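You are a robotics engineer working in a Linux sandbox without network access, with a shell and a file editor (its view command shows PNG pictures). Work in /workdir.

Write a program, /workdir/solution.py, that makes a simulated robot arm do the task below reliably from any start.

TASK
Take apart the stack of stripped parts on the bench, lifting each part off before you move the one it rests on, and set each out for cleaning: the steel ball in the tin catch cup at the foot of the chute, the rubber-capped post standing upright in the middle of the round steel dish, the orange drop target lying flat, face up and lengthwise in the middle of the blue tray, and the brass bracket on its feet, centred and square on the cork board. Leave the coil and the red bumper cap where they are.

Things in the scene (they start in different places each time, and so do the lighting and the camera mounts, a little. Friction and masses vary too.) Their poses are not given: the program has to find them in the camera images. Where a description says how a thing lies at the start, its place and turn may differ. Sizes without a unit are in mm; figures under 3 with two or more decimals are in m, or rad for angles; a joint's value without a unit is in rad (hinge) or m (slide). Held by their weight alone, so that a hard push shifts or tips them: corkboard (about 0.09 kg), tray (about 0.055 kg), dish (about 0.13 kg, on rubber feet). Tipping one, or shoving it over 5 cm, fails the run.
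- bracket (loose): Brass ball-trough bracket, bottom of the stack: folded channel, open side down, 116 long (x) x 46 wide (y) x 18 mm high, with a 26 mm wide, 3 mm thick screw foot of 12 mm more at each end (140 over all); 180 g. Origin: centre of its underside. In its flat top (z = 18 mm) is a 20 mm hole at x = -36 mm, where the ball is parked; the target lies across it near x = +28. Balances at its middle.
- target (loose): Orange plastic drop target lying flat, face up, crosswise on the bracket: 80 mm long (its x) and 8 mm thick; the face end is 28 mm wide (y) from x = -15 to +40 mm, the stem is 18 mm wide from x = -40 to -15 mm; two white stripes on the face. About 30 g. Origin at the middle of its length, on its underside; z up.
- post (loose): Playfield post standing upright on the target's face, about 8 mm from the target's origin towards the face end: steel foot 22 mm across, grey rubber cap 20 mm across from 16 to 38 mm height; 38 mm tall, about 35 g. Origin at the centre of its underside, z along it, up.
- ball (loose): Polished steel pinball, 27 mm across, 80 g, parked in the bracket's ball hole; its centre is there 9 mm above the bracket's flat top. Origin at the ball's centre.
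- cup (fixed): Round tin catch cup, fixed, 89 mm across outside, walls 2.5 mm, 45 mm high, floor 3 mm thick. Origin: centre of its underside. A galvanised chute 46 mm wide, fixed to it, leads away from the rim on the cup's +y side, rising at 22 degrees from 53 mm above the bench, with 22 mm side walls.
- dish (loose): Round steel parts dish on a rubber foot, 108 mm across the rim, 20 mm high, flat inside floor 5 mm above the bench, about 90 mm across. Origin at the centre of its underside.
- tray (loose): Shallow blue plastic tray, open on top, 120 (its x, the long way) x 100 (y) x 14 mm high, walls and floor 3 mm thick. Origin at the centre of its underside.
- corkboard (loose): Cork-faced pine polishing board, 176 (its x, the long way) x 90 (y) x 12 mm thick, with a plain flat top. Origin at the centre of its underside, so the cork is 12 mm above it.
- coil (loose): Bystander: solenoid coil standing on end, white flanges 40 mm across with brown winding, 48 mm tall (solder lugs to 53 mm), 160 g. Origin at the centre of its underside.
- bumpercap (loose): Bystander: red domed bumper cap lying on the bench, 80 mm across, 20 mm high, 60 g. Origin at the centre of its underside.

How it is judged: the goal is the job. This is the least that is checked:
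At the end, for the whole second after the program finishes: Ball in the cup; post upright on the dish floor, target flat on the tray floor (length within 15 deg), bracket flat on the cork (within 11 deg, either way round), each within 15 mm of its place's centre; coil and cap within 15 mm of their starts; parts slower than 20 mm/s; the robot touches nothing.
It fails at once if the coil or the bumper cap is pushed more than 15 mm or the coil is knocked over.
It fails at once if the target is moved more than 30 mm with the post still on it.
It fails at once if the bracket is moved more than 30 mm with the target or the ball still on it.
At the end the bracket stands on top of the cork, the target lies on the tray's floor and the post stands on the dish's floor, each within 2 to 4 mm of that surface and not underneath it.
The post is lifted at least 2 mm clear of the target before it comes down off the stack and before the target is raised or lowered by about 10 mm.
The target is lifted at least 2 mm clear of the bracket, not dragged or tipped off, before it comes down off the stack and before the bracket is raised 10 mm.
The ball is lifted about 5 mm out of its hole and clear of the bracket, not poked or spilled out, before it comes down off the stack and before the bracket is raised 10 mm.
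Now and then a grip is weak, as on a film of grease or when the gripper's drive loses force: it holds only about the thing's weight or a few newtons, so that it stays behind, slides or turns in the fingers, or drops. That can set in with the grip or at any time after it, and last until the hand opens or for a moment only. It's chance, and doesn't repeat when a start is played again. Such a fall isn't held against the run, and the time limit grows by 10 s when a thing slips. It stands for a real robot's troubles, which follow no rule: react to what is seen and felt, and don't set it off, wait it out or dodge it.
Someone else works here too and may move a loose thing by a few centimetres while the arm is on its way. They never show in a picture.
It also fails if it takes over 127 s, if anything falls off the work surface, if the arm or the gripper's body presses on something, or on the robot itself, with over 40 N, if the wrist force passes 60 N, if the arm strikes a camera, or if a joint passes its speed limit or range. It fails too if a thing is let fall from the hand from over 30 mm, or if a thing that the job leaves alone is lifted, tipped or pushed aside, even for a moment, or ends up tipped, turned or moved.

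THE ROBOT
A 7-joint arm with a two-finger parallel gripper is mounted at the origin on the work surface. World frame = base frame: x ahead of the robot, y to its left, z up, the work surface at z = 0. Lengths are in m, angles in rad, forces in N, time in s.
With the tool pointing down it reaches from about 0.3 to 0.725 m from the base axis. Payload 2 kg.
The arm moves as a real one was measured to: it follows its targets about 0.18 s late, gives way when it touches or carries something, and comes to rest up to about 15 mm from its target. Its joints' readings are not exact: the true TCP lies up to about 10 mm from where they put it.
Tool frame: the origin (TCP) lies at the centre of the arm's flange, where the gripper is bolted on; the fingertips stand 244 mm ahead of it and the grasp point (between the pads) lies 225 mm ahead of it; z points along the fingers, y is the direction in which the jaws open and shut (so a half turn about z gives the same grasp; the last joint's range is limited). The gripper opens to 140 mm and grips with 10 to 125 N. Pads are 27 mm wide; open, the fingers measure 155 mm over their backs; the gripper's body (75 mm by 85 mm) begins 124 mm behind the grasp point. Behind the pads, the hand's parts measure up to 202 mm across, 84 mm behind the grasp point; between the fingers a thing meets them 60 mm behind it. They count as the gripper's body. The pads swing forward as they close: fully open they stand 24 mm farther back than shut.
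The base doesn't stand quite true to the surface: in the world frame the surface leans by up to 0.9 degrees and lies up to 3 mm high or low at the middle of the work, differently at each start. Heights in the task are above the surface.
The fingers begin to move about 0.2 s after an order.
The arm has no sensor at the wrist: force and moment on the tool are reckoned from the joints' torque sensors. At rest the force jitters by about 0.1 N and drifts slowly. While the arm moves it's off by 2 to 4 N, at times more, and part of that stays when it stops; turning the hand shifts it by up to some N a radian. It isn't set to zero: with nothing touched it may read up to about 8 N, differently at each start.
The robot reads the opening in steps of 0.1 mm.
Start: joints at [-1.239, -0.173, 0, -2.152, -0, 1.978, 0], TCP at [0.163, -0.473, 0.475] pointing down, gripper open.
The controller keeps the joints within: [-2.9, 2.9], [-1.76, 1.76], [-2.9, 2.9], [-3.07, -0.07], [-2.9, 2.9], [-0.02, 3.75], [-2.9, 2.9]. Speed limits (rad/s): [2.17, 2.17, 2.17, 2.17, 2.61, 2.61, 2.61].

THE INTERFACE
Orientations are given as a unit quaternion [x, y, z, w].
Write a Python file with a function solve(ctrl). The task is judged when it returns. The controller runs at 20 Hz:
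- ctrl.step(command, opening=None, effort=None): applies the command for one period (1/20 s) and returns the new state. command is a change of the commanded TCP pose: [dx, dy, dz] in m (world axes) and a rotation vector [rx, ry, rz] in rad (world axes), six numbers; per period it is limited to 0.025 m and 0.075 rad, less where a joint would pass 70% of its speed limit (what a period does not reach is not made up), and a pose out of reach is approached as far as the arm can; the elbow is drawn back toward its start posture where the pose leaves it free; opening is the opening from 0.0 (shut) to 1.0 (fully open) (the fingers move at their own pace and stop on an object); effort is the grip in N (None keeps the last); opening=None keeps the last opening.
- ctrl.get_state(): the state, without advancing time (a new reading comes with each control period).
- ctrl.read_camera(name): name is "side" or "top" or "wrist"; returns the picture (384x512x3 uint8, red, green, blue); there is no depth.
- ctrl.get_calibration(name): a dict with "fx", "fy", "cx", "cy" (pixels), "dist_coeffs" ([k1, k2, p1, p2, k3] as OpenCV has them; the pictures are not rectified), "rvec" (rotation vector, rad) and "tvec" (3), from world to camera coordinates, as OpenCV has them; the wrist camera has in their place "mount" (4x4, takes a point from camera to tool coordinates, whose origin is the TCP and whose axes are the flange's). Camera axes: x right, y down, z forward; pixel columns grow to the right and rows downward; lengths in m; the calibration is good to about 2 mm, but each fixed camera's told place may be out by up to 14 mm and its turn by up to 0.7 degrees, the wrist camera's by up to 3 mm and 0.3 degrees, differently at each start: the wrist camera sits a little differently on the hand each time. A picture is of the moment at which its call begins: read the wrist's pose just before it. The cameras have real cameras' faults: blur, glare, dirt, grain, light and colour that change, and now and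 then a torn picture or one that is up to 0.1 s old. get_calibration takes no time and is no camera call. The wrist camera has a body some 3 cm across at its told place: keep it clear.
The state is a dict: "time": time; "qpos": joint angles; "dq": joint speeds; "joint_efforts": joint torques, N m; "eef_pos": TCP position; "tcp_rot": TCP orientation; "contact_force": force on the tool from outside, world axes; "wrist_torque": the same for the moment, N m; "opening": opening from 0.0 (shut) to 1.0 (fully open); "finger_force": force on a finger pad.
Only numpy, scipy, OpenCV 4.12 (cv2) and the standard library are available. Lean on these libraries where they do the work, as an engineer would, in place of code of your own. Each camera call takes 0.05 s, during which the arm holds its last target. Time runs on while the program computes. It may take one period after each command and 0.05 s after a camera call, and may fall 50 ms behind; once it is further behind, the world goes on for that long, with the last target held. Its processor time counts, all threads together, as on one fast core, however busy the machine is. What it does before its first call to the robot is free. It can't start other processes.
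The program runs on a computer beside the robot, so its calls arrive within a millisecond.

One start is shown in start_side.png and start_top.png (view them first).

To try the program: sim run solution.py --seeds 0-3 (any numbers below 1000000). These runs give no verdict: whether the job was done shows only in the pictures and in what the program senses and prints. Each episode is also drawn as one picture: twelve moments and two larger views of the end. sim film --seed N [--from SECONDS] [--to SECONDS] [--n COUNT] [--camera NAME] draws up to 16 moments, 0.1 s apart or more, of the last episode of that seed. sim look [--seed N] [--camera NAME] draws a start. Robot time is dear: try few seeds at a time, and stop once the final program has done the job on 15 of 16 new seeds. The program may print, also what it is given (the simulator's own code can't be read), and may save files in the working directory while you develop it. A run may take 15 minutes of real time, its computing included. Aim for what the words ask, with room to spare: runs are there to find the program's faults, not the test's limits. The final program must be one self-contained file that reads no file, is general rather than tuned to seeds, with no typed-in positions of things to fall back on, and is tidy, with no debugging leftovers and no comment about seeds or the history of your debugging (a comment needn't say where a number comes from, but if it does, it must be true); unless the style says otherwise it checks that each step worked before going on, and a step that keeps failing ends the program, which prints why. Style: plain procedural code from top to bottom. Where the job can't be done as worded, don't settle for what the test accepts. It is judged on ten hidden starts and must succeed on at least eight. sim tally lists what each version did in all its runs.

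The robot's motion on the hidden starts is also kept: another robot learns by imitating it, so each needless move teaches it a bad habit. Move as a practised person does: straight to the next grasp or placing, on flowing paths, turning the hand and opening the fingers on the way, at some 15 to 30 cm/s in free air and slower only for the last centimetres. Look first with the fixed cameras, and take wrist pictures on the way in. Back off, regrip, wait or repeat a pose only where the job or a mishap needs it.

```bash
cd /workdir; ls -la; sim --help; nproc; python3 -V
```

View /workdir/start_side.png

View /workdir/start_top.png

```text
total 472
drwxr-xr-x  3 agent agent   4096 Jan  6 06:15 .
drwxr-xr-x 23 root  root    4096 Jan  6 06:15 ..
drwxr-xr-x  2 agent agent   4096 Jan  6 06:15 pics
-rw-r--r--  1 agent agent 189995 Jan  1  1970 start_side.png
-rw-r--r--  1 agent agent 278408 Jan  1  1970 start_top.png
usage: sim [-h] {run,look,film,tally} ...

positional arguments:
  {run,look,film,tally}

options:
  -h, --help            show this help message and exit
4
Python 3.13.15
```

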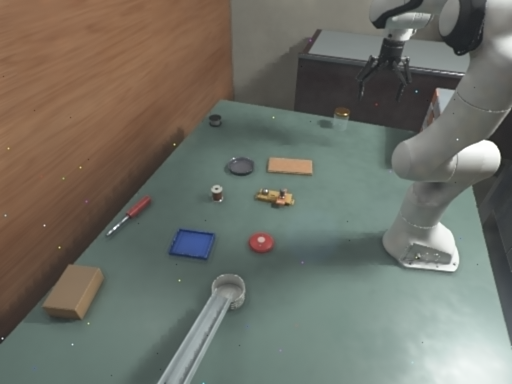

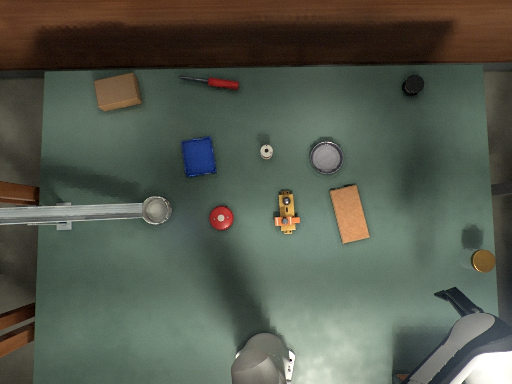

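```bash
cd /workdir; for c in run look film tally; do sim $c --help; done; for s in 0 1 2 3 4 5; do sim look --seed $s --camera top; done; sim look --seed 0 --camera wrist; ls pics; python3 -c "import cv2,scipy,numpy;print(cv2.__version__,scipy.__version__,numpy.__version__)"; pip list 2>/dev/null
```

```text
usage: sim run [-h] [--seeds SEEDS] [--film] program

positional arguments:
  program

options:
  -h, --help     show this help message and exit
  --seeds SEEDS
  --film
usage: sim look [-h] [--seed SEED] [--camera CAMERA]

options:
  -h, --help       show this help message and exit
  --seed SEED
  --camera CAMERA
usage: sim film [-h] [--seed SEED] [--from START] [--to STOP] [--n N]
                [--camera CAMERA]

options:
  -h, --help       show this help message and exit
  --seed SEED
  --from START
  --to STOP
  --n N
  --camera CAMERA
usage: sim tally [-h] [program]

positional arguments:
  program

options:
  -h, --help  show this help message and exit
picture: /workdir/pics/look_1.png
picture: /workdir/pics/look_2.png
picture: /workdir/pics/look_3.png
picture: /workdir/pics/look_4.png
picture: /workdir/pics/look_5.png
picture: /workdir/pics/look_6.png
picture: /workdir/pics/look_7.png
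look_1.png
look_2.png
look_3.png
look_4.png
look_5.png
look_6.png
look_7.png
4.12.0 1.16.1 2.3.5
```

```bash
cd /workdir; python3 -c "
import cv2,numpy as np
im=[cv2.imread(f'pics/look_{i}.png') for i in range(1,8)]
print([i.shape for i in im])
cv2.imwrite('m.png',np.vstack([np.hstack(im[0:3]),np.hstack(im[3:6])]))"
```

View /workdir/m.png

View /workdir/pics/look_7.png

```text
[(384, 512, 3), (384, 512, 3), (384, 512, 3), (384, 512, 3), (384, 512, 3), (384, 512, 3), (384, 512, 3)]
```

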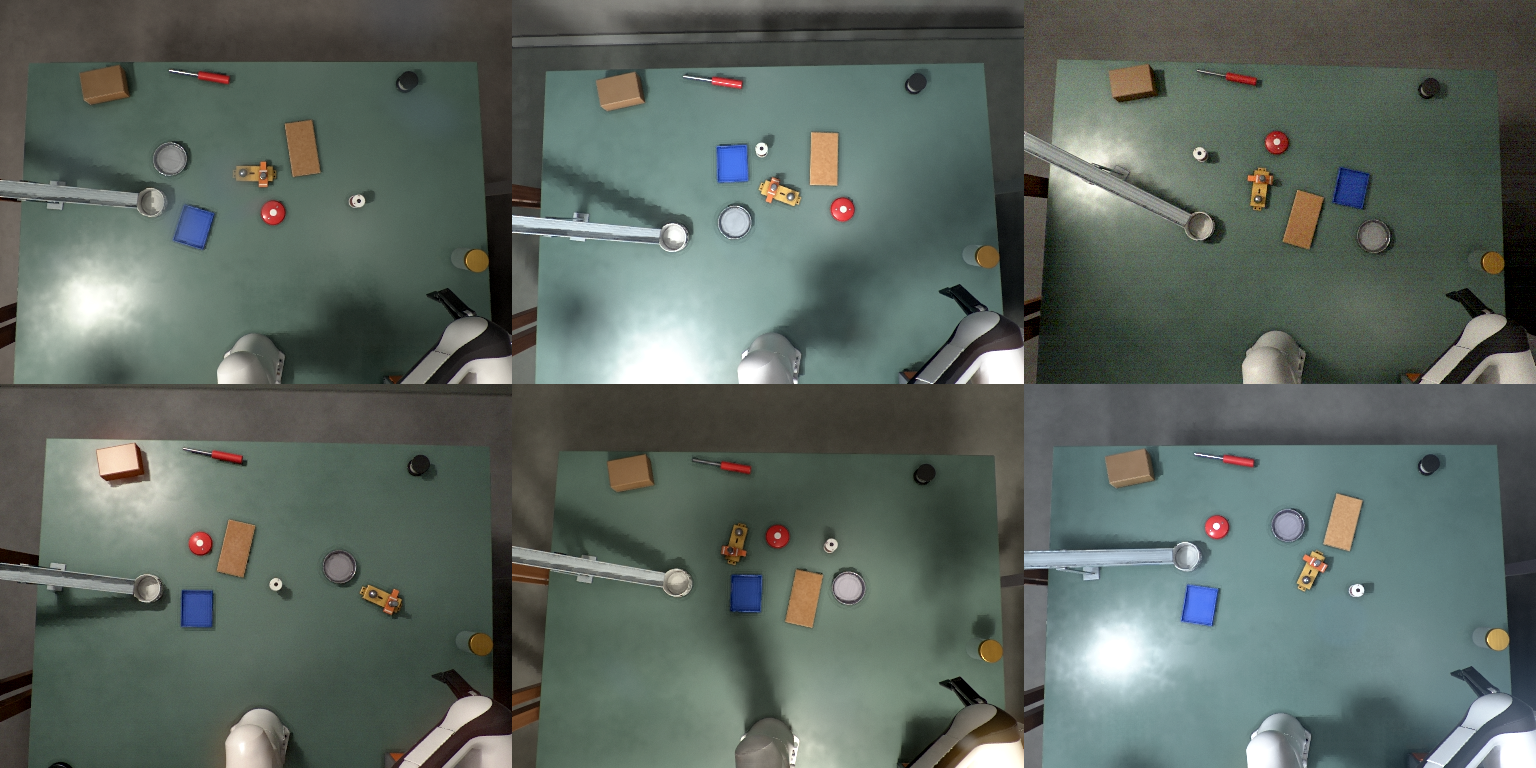

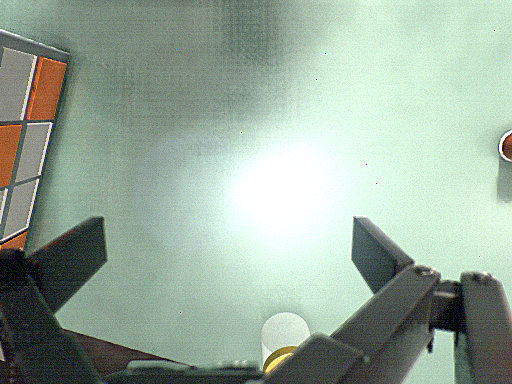

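```bash
cd /workdir; mkdir -p d; cat > probe0.py <<'E'
import numpy as np, pickle, time, os
def solve(ctrl):
    s=ctrl.get_state()
    d={'s':s,'cal':{n:ctrl.get_calibration(n) for n in('side','top','wrist')}}
    d['im']={n:[ctrl.read_camera(n) for _ in range(k)] for n,k in(('top',3),('side',2),('wrist',1))}
    i=len([f for f in os.listdir('d') if f.startswith('p0_')])
    name='d/p0_%d.pkl'%(time.time_ns())
    pickle.dump(d,open(name,'wb'))
    np.set_printoptions(precision=4,suppress=True)
    print(name,s,d['cal'])
E
time sim run probe0.py --seeds 0-1; ls d pics
```

```text
seed 0: ran (1.6 s)
  peaks (forces smoothed over 0.04 s; joint_speed as a share of its limit): {'wrist_N': 0.07, 'joint_speed': 0.0}
  printed:
    d/p0_1799216242194249676.pkl {'time': 0.0, 'qpos': array([-1.239 , -0.1744,  0.0001, -2.1507, -0.    ,  1.9781,  0.    ]), 'dq': array([-0.0018, -0.0006, -0.0015, -0.    ,  0.0006,  0.0029,  0.0003]), 'joint_efforts': array([ -1.5999, -27.0776,  -1.7738,  26.1584,   0.2666,   3.349 ,
             0.2496]), 'eef_pos': array([ 0.1629, -0.4727,  0.476 ]), 'tcp_rot': array([ 0.8142, -0.5806,  0.0007,  0.0005]), 'contact_force': array([ 2.1567,  2.4099, -3.9258]), 'wrist_torque': array([ 0.3854, -0.1656,  0.1092]), 'finger_force': 0.0, 'opening': 1.0} {'side': {'fx': 340.576, 'fy': 340.576, 'cx': 255.5, 'cy': 191.5, 'dist_coeffs': array([-0.05,  0.06,  0.  ,  0.  ,  0.  ]), 'rvec': array([ 0.471 , -2.7423,  1.188 ]), 'tvec': array([0.4825, 0.1562, 1.0492])}, 'top': {'fx': 368.848, 'fy': 368.73066666666665, 'cx': 257.58, 'cy': 191.2493333333333, 'dist_coeffs': array([ 0.0076, -0.0499, -0.0001, -0.0005,  0.0331]), 'rvec': array([ 2.1635, -2.1925,  0.0793]), 'tvec': array([-0.0043,  0.522 ,  1.1542])}, 'wrist': {'fx': 368.264, 'fy': 368.184, 'cx': 257.132, 'cy': 189.212, 'dist_coeffs': array([ 0.007 , -0.0472, -0.0008,  0.0008,  0.0321]), 'mount': array([[-0.0008,  0.9782,  0.2078, -0.0687],
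           [-1.    , -0.0008, -0.0001, -0.0173],
           [ 0.0001, -0.2078,  0.9782,  0.0207],
           [ 0.    ,  0.    ,  0.    ,  1.    ]])}}
seed 1: ran (1.6 s)
  peaks (forces smoothed over 0.04 s; joint_speed as a share of its limit): {'wrist_N': 0.08, 'joint_speed': 0.0}
  printed:
    d/p0_1799216244642002514.pkl {'time': 0.0, 'qpos': array([-1.239 , -0.1744,  0.    , -2.1508,  0.    ,  1.9781, -0.    ]), 'dq': array([-0.0015,  0.0002,  0.0023,  0.0012,  0.0011,  0.0016,  0.001 ]), 'joint_efforts': array([  0.9649, -26.145 ,   0.8772,  23.5684,   0.7599,   2.2466,
             0.1109]), 'eef_pos': array([ 0.1629, -0.4727,  0.476 ]), 'tcp_rot': array([ 0.8142, -0.5806,  0.0007,  0.0005]), 'contact_force': array([-0.1206, -3.5347, -1.0457]), 'wrist_torque': array([-0.0059,  0.0025, -0.0242]), 'finger_force': 0.0, 'opening': 1.0} {'side': {'fx': 340.576, 'fy': 340.576, 'cx': 255.5, 'cy': 191.5, 'dist_coeffs': array([-0.05,  0.06,  0.  ,  0.  ,  0.  ]), 'rvec': array([ 0.4108, -2.7488,  1.1908]), 'tvec': array([0.4884, 0.1354, 1.074 ])}, 'top': {'fx': 368.848, 'fy': 368.73066666666665, 'cx': 257.58, 'cy': 191.2493333333333, 'dist_coeffs': array([ 0.0076, -0.0499, -0.0001, -0.0005,  0.0331]), 'rvec': array([ 2.157 , -2.201 ,  0.0779]), 'tvec': array([0.0229, 0.5079, 1.1692])}, 'wrist': {'fx': 368.264, 'fy': 368.184, 'cx': 257.132, 'cy': 189.212, 'dist_coeffs': array([ 0.007 , -0.0472, -0.0008,  0.0008,  0.0321]), 'mount': array([[-0.0008,  0.9782,  0.2078, -0.0687],
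           [-1.    , -0.0008, -0.0001, -0.0173],
           [ 0.0001, -0.2078,  0.9782,  0.0207],
           [ 0.    ,  0.    ,  0.    ,  1.    ]])}}
2 run
d:
p0_1799216242194249676.pkl
p0_1799216244642002514.pkl

pics:
look_1.png
look_2.png
look_3.png
look_4.png
look_5.png
look_6.png
look_7.png

real	0m15.686s
user	0m0.052s
sys	0m0.004s
```

```bash
cd /workdir; mkdir -p top; for i in 1 2 3 4 5 6; do cp pics/look_$i.png top/$((i-1)).png; done; time (for s in $(seq 6 41); do f=$(sim look --seed $s --camera top | awk '{print $2}'); mv $f top/$s.png; done); python3 -c "
import cv2,numpy as np
im=[cv2.imread(f'top/{i}.png')[100:290,110:420] for i in range(6,42)]
cv2.imwrite('m.png',np.vstack([np.hstack(im[i*6:i*6+6]) for i in range(6)]))"
```

View /workdir/m.png

```text

real	3m41.899s
user	0m2.034s
sys	0m0.812s
```

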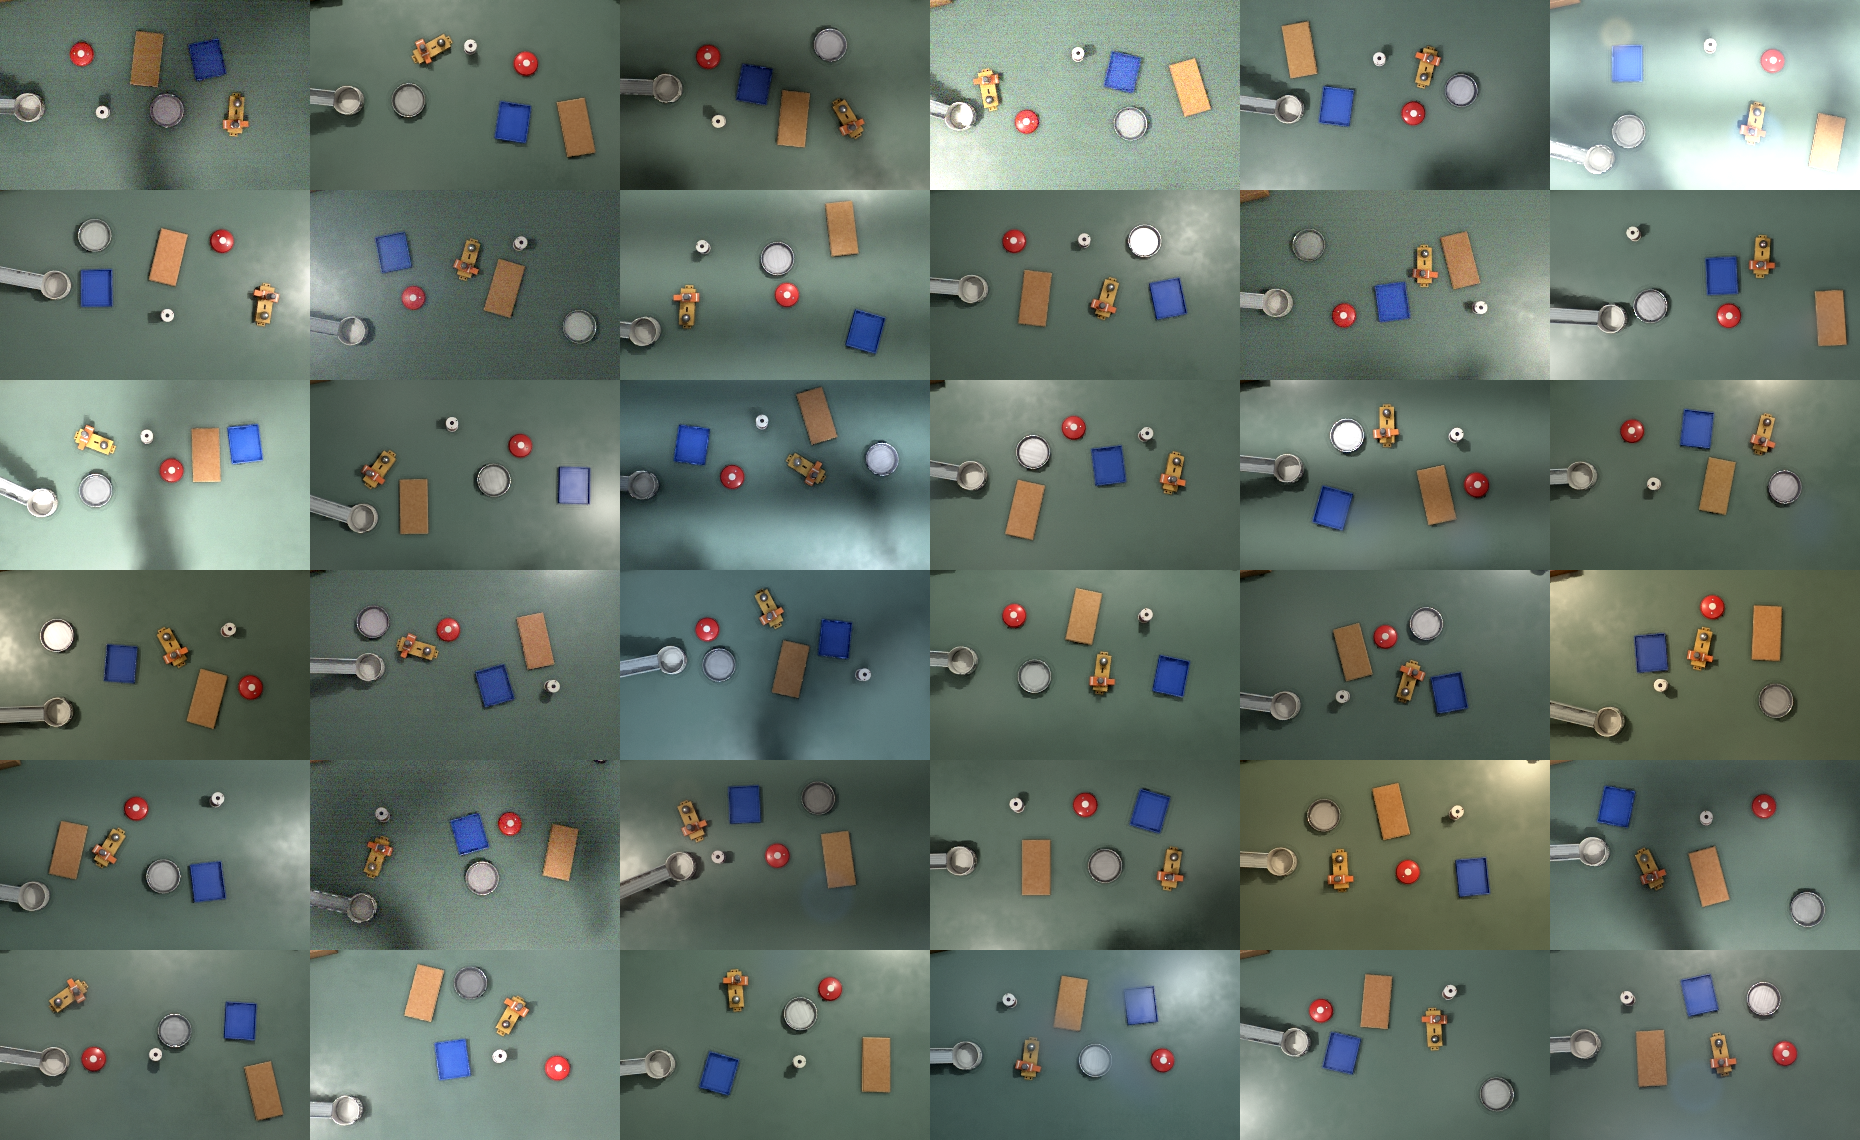

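```bash
cd /workdir; cat > probe1.py <<'E'
import numpy as np, pickle, cv2
from scipy.spatial.transform import Rotation as Rot
def solve(ctrl):
    cal={n:ctrl.get_calibration(n) for n in('side','top','wrist')}
    def back(u,v,z):
        c=cal['top'];R=cv2.Rodrigues(c['rvec'])[0];o=-R.T@c['tvec']
        d=R.T@np.array([(u-c['cx'])/c['fx'],(v-c['cy'])/c['fy'],1]);return o+d*(z-o[2])/d[2]
    s=ctrl.get_state();P=s['eef_pos'].copy();Q=Rot.from_quat(s['tcp_rot'])
    log=[];pics=[]
    def down(y): return Rot.from_euler('z',y)*Rot.from_euler('x',np.pi)
    def pic(tag):
        s=ctrl.get_state();pics.append((tag,s,ctrl.read_camera('wrist')))
    def go(p,yaw,T,op=None,hold=12):
        nonlocal P,Q
        p=np.array(p)+[0,0,.225];P0=P.copy();Q0=Q;r=(down(yaw)*Q0.inv()).as_rotvec();n=int(T*20)
        for i in range(1,n+hold+1):
            u=min(1,i/n);u=u*u*(3-2*u)
            Pn=P0+(p-P0)*u;Qn=Rot.from_rotvec(r*u)*Q0
            s=ctrl.step(np.r_[Pn-P,(Qn*Q.inv()).as_rotvec()],op,40);P,Q=Pn,Qn
            log.append((P.copy(),Q.as_quat(),s))
        print(np.round(p,3),'err',np.round((s['eef_pos']-P)*1e3,1),np.round(np.degrees((Rot.from_quat(s['tcp_rot'])*Q.inv()).as_rotvec()),2),np.round(s['contact_force'],1),s['opening'],np.round(s['qpos'],2))
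    st=back(256,174,.02);dish=back(170,158,.02);tray=back(194,226,.01);cork=back(302,148,.01);cup=back(151,202,.045)
    print(st,dish,tray,cork,cup)
    go([st[0],st[1],.2],0,3);pic('st200')
    go([st[0],st[1],.11],0,1,.4);pic('st110')
    for k in range(4): go([st[0]+.002*(k+1),st[1],.11],0,.1,[.3,.2,.1,0][k],8);pic('op')
    go([cork[0],cork[1],.1],0,1.2,.33);pic('cork')
    go([dish[0],dish[1],.1],0,2,.15);pic('dish')
    go([dish[0],dish[1],.06],0,.6,.15);pic('dish')
    go([dish[0],dish[1],.12],0,.6,.2,0)
    go([cup[0],cup[1],.12],-1.57,1.8,.2);pic('cup')
    go([tray[0],tray[1],.1],0,1.8,.2);pic('tray')
    go([tray[0],tray[1],.05],0,.6,.2);pic('tray')
    # gentle touch on the tray floor
    f0=ctrl.get_state()['contact_force'][2]
    for i in range(80):
        s=ctrl.step([0,0,-.001,0,0,0]);P=P-[0,0,.001];log.append((P.copy(),Q.as_quat(),s))
        print(i,round(P[2]-.244,4),round(s['eef_pos'][2]-.244,4),np.round(s['contact_force'],1))
        if s['contact_force'][2]-f0>10:break
    pic('touch')
    pickle.dump(dict(cal=cal,log=log,pics=pics),open('d/p1.pkl','wb'))
E
time sim run probe1.py --seeds 0; python3 -c "
import cv2,numpy as np,pickle
d=pickle.load(open('d/p1.pkl','rb'))
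im=[p[2][...,::-1] for p in d['pics']][:12]
cv2.imwrite('m.png',np.vstack([np.hstack(im[i*4:i*4+4]) for i in range(3)]))"
```

View /workdir/m.png

```text
seed 0: ran (22.75 s)
  peaks (forces smoothed over 0.04 s; joint_speed as a share of its limit): {'wrist_N': 5.62, 'joint_speed': 0.54}
  printed:
    [ 0.57737635 -0.00690421  0.02      ] [0.6330281  0.26892646 0.02      ] [0.41412518 0.19333832 0.01      ] [ 0.66144804 -0.15699237  0.01      ] [0.49084184 0.32134162 0.045     ]
    [ 0.577 -0.007  0.425] err [-4.6 -0.2 -0.8] [ 0.64 -0.58  0.14] [-5.9  1.  -4.7] 1.0 [-0.34  0.08  0.34 -1.99 -0.02  2.08 -0.  ]
    [ 0.577 -0.007  0.335] err [ 3.7 -0.8  1. ] [0.82 0.64 0.5 ] [-5.1 -0.8 -4.1] 0.39999999999999997 [-0.19  0.21  0.18 -2.05 -0.03  2.25 -0.  ]
    [ 0.579 -0.007  0.335] err [ 1.8 -0.7  0.5] [0.47 0.61 0.49] [-4.3  0.4 -4.9] 0.3 [-0.16  0.21  0.16 -2.05 -0.03  2.25 -0.  ]
    [ 0.581 -0.007  0.335] err [-0.  -0.7  0.2] [0.18 0.59 0.5 ] [-3.2  1.3 -5.1] 0.19999999999999998 [-0.14  0.21  0.13 -2.05 -0.03  2.25 -0.  ]
    [ 0.583 -0.007  0.335] err [-1.9 -0.6  0. ] [-0.06  0.56  0.5 ] [-4.7  1.8 -4.2] 0.09999999999999999 [-0.12  0.21  0.11 -2.05 -0.03  2.25 -0.  ]
    [ 0.585 -0.007  0.335] err [-3.8 -0.6 -0.1] [-0.26  0.52  0.5 ] [-3.7  0.4 -5.4] 0.0 [-0.1   0.21  0.09 -2.05 -0.03  2.26 -0.  ]
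    [ 0.661 -0.157  0.325] err [-4.6  2.4  0.8] [-1.35 -0.18 -1.11] [-4.8 -0.2 -3.6] 0.33 [-0.22  0.48 -0.01 -1.67 -0.02  2.16 -0.2 ]
    [0.633 0.269 0.325] err [-3.9 -4.   0.7] [ 0.95 -0.04  0.5 ] [-2.3  0.6 -5.2] 0.15 [ 0.31  0.51  0.1  -1.63 -0.04  2.15  0.41]
    [0.633 0.269 0.285] err [-1.  -2.1 -0.8] [-0.1   0.64  0.55] [-3.4 -0.1 -3.5] 0.15 [ 0.35  0.58  0.06 -1.63 -0.04  2.19  0.41]
    [0.633 0.269 0.345] err [  1.6  -1.1 -18.6] [-0.14 -0.5   0.54] [-4.3  1.5 -2.3] 0.19999999999999998 [ 0.35  0.53  0.06 -1.6  -0.04  2.13  0.41]
    [0.491 0.321 0.345] err [ 7.9  3.6 -2.3] [-0.91  0.48  1.07] [ 3.   3.2 -4.4] 0.19999999999999998 [ 0.64  0.24 -0.07 -1.99  0.01  2.21  2.12]
    [0.414 0.193 0.325] err [ 7.4  6.6 -2.4] [-0.07  1.16 -1.65] [-3.7  0.2 -4.3] 0.19999999999999998 [ 0.51 -0.08 -0.06 -2.47  0.    2.37  0.47]
    [0.414 0.193 0.275] err [2.3 2.8 0.3] [-0.19  0.67 -1.51] [-3.8  1.1 -3.1] 0.19999999999999998 [ 0.49  0.   -0.05 -2.52  0.    2.51  0.46]
    0 0.03 0.0313 [-3.8  1.3 -3.2]
    1 0.029 0.0313 [-3.8  1.3 -3. ]
    2 0.028 0.0313 [-3.5  1.3 -3.1]
    3 0.027 0.0313 [-3.6  1.2 -3.4]
    4 0.026 0.0314 [-3.9  0.8 -4. ]
    5 0.025 0.0313 [-4.   0.6 -3.6]
    6 0.024 0.031 [-4.1 -0.4 -3.9]
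    7 0.023 0.0305 [-3.7 -0.4 -3.4]
    8 0.022 0.0298 [-3.   0.1 -4.8]
    9 0.021 0.0289 [-2.6  0.1 -4.6]
    10 0.02 0.0279 [-2.4 -0.2 -4.6]
    11 0.019 0.0267 [-3.2  1.  -3.8]
    12 0.018 0.0256 [-2.7  0.4 -4.9]
    13 0.017 0.0244 [-3.4  1.  -4.5]
    14 0.016 0.0233 [-4.2  0.8 -2.6]
    15 0.015 0.0222 [-4.7  0.8 -3.8]
    16 0.014 0.0211 [-4.1 -0.1 -3.4]
    17 0.013 0.0201 [-5.   0.4 -5. ]
    18 0.012 0.0191 [-4.1  1.1 -5. ]
    19 0.011 0.0181 [-4.2  1.  -3.5]
    20 0.01 0.0171 [-4.7  0.2 -4.2]
    21 0.009 0.0161 [-4.   0.6 -3.9]
    22 0.008 0.0151 [-3.8  0.3 -3.6]
    23 0.007 0.0141 [-4.7  1.  -2.9]
    24 0.006 0.0131 [-4.   0.5 -2.9]
    25 0.005 0.0121 [-5.4  2.  -4.4]
    26 0.004 0.0111 [-4.3  0.6 -2.8]
    27 0.003 0.0103 [-7.3 -0.2 10. ]
seed 0 drawn, picture: /workdir/pics/film_3_0.png
1 run

real	0m54.454s
user	0m0.028s
sys	0m0.012s
```

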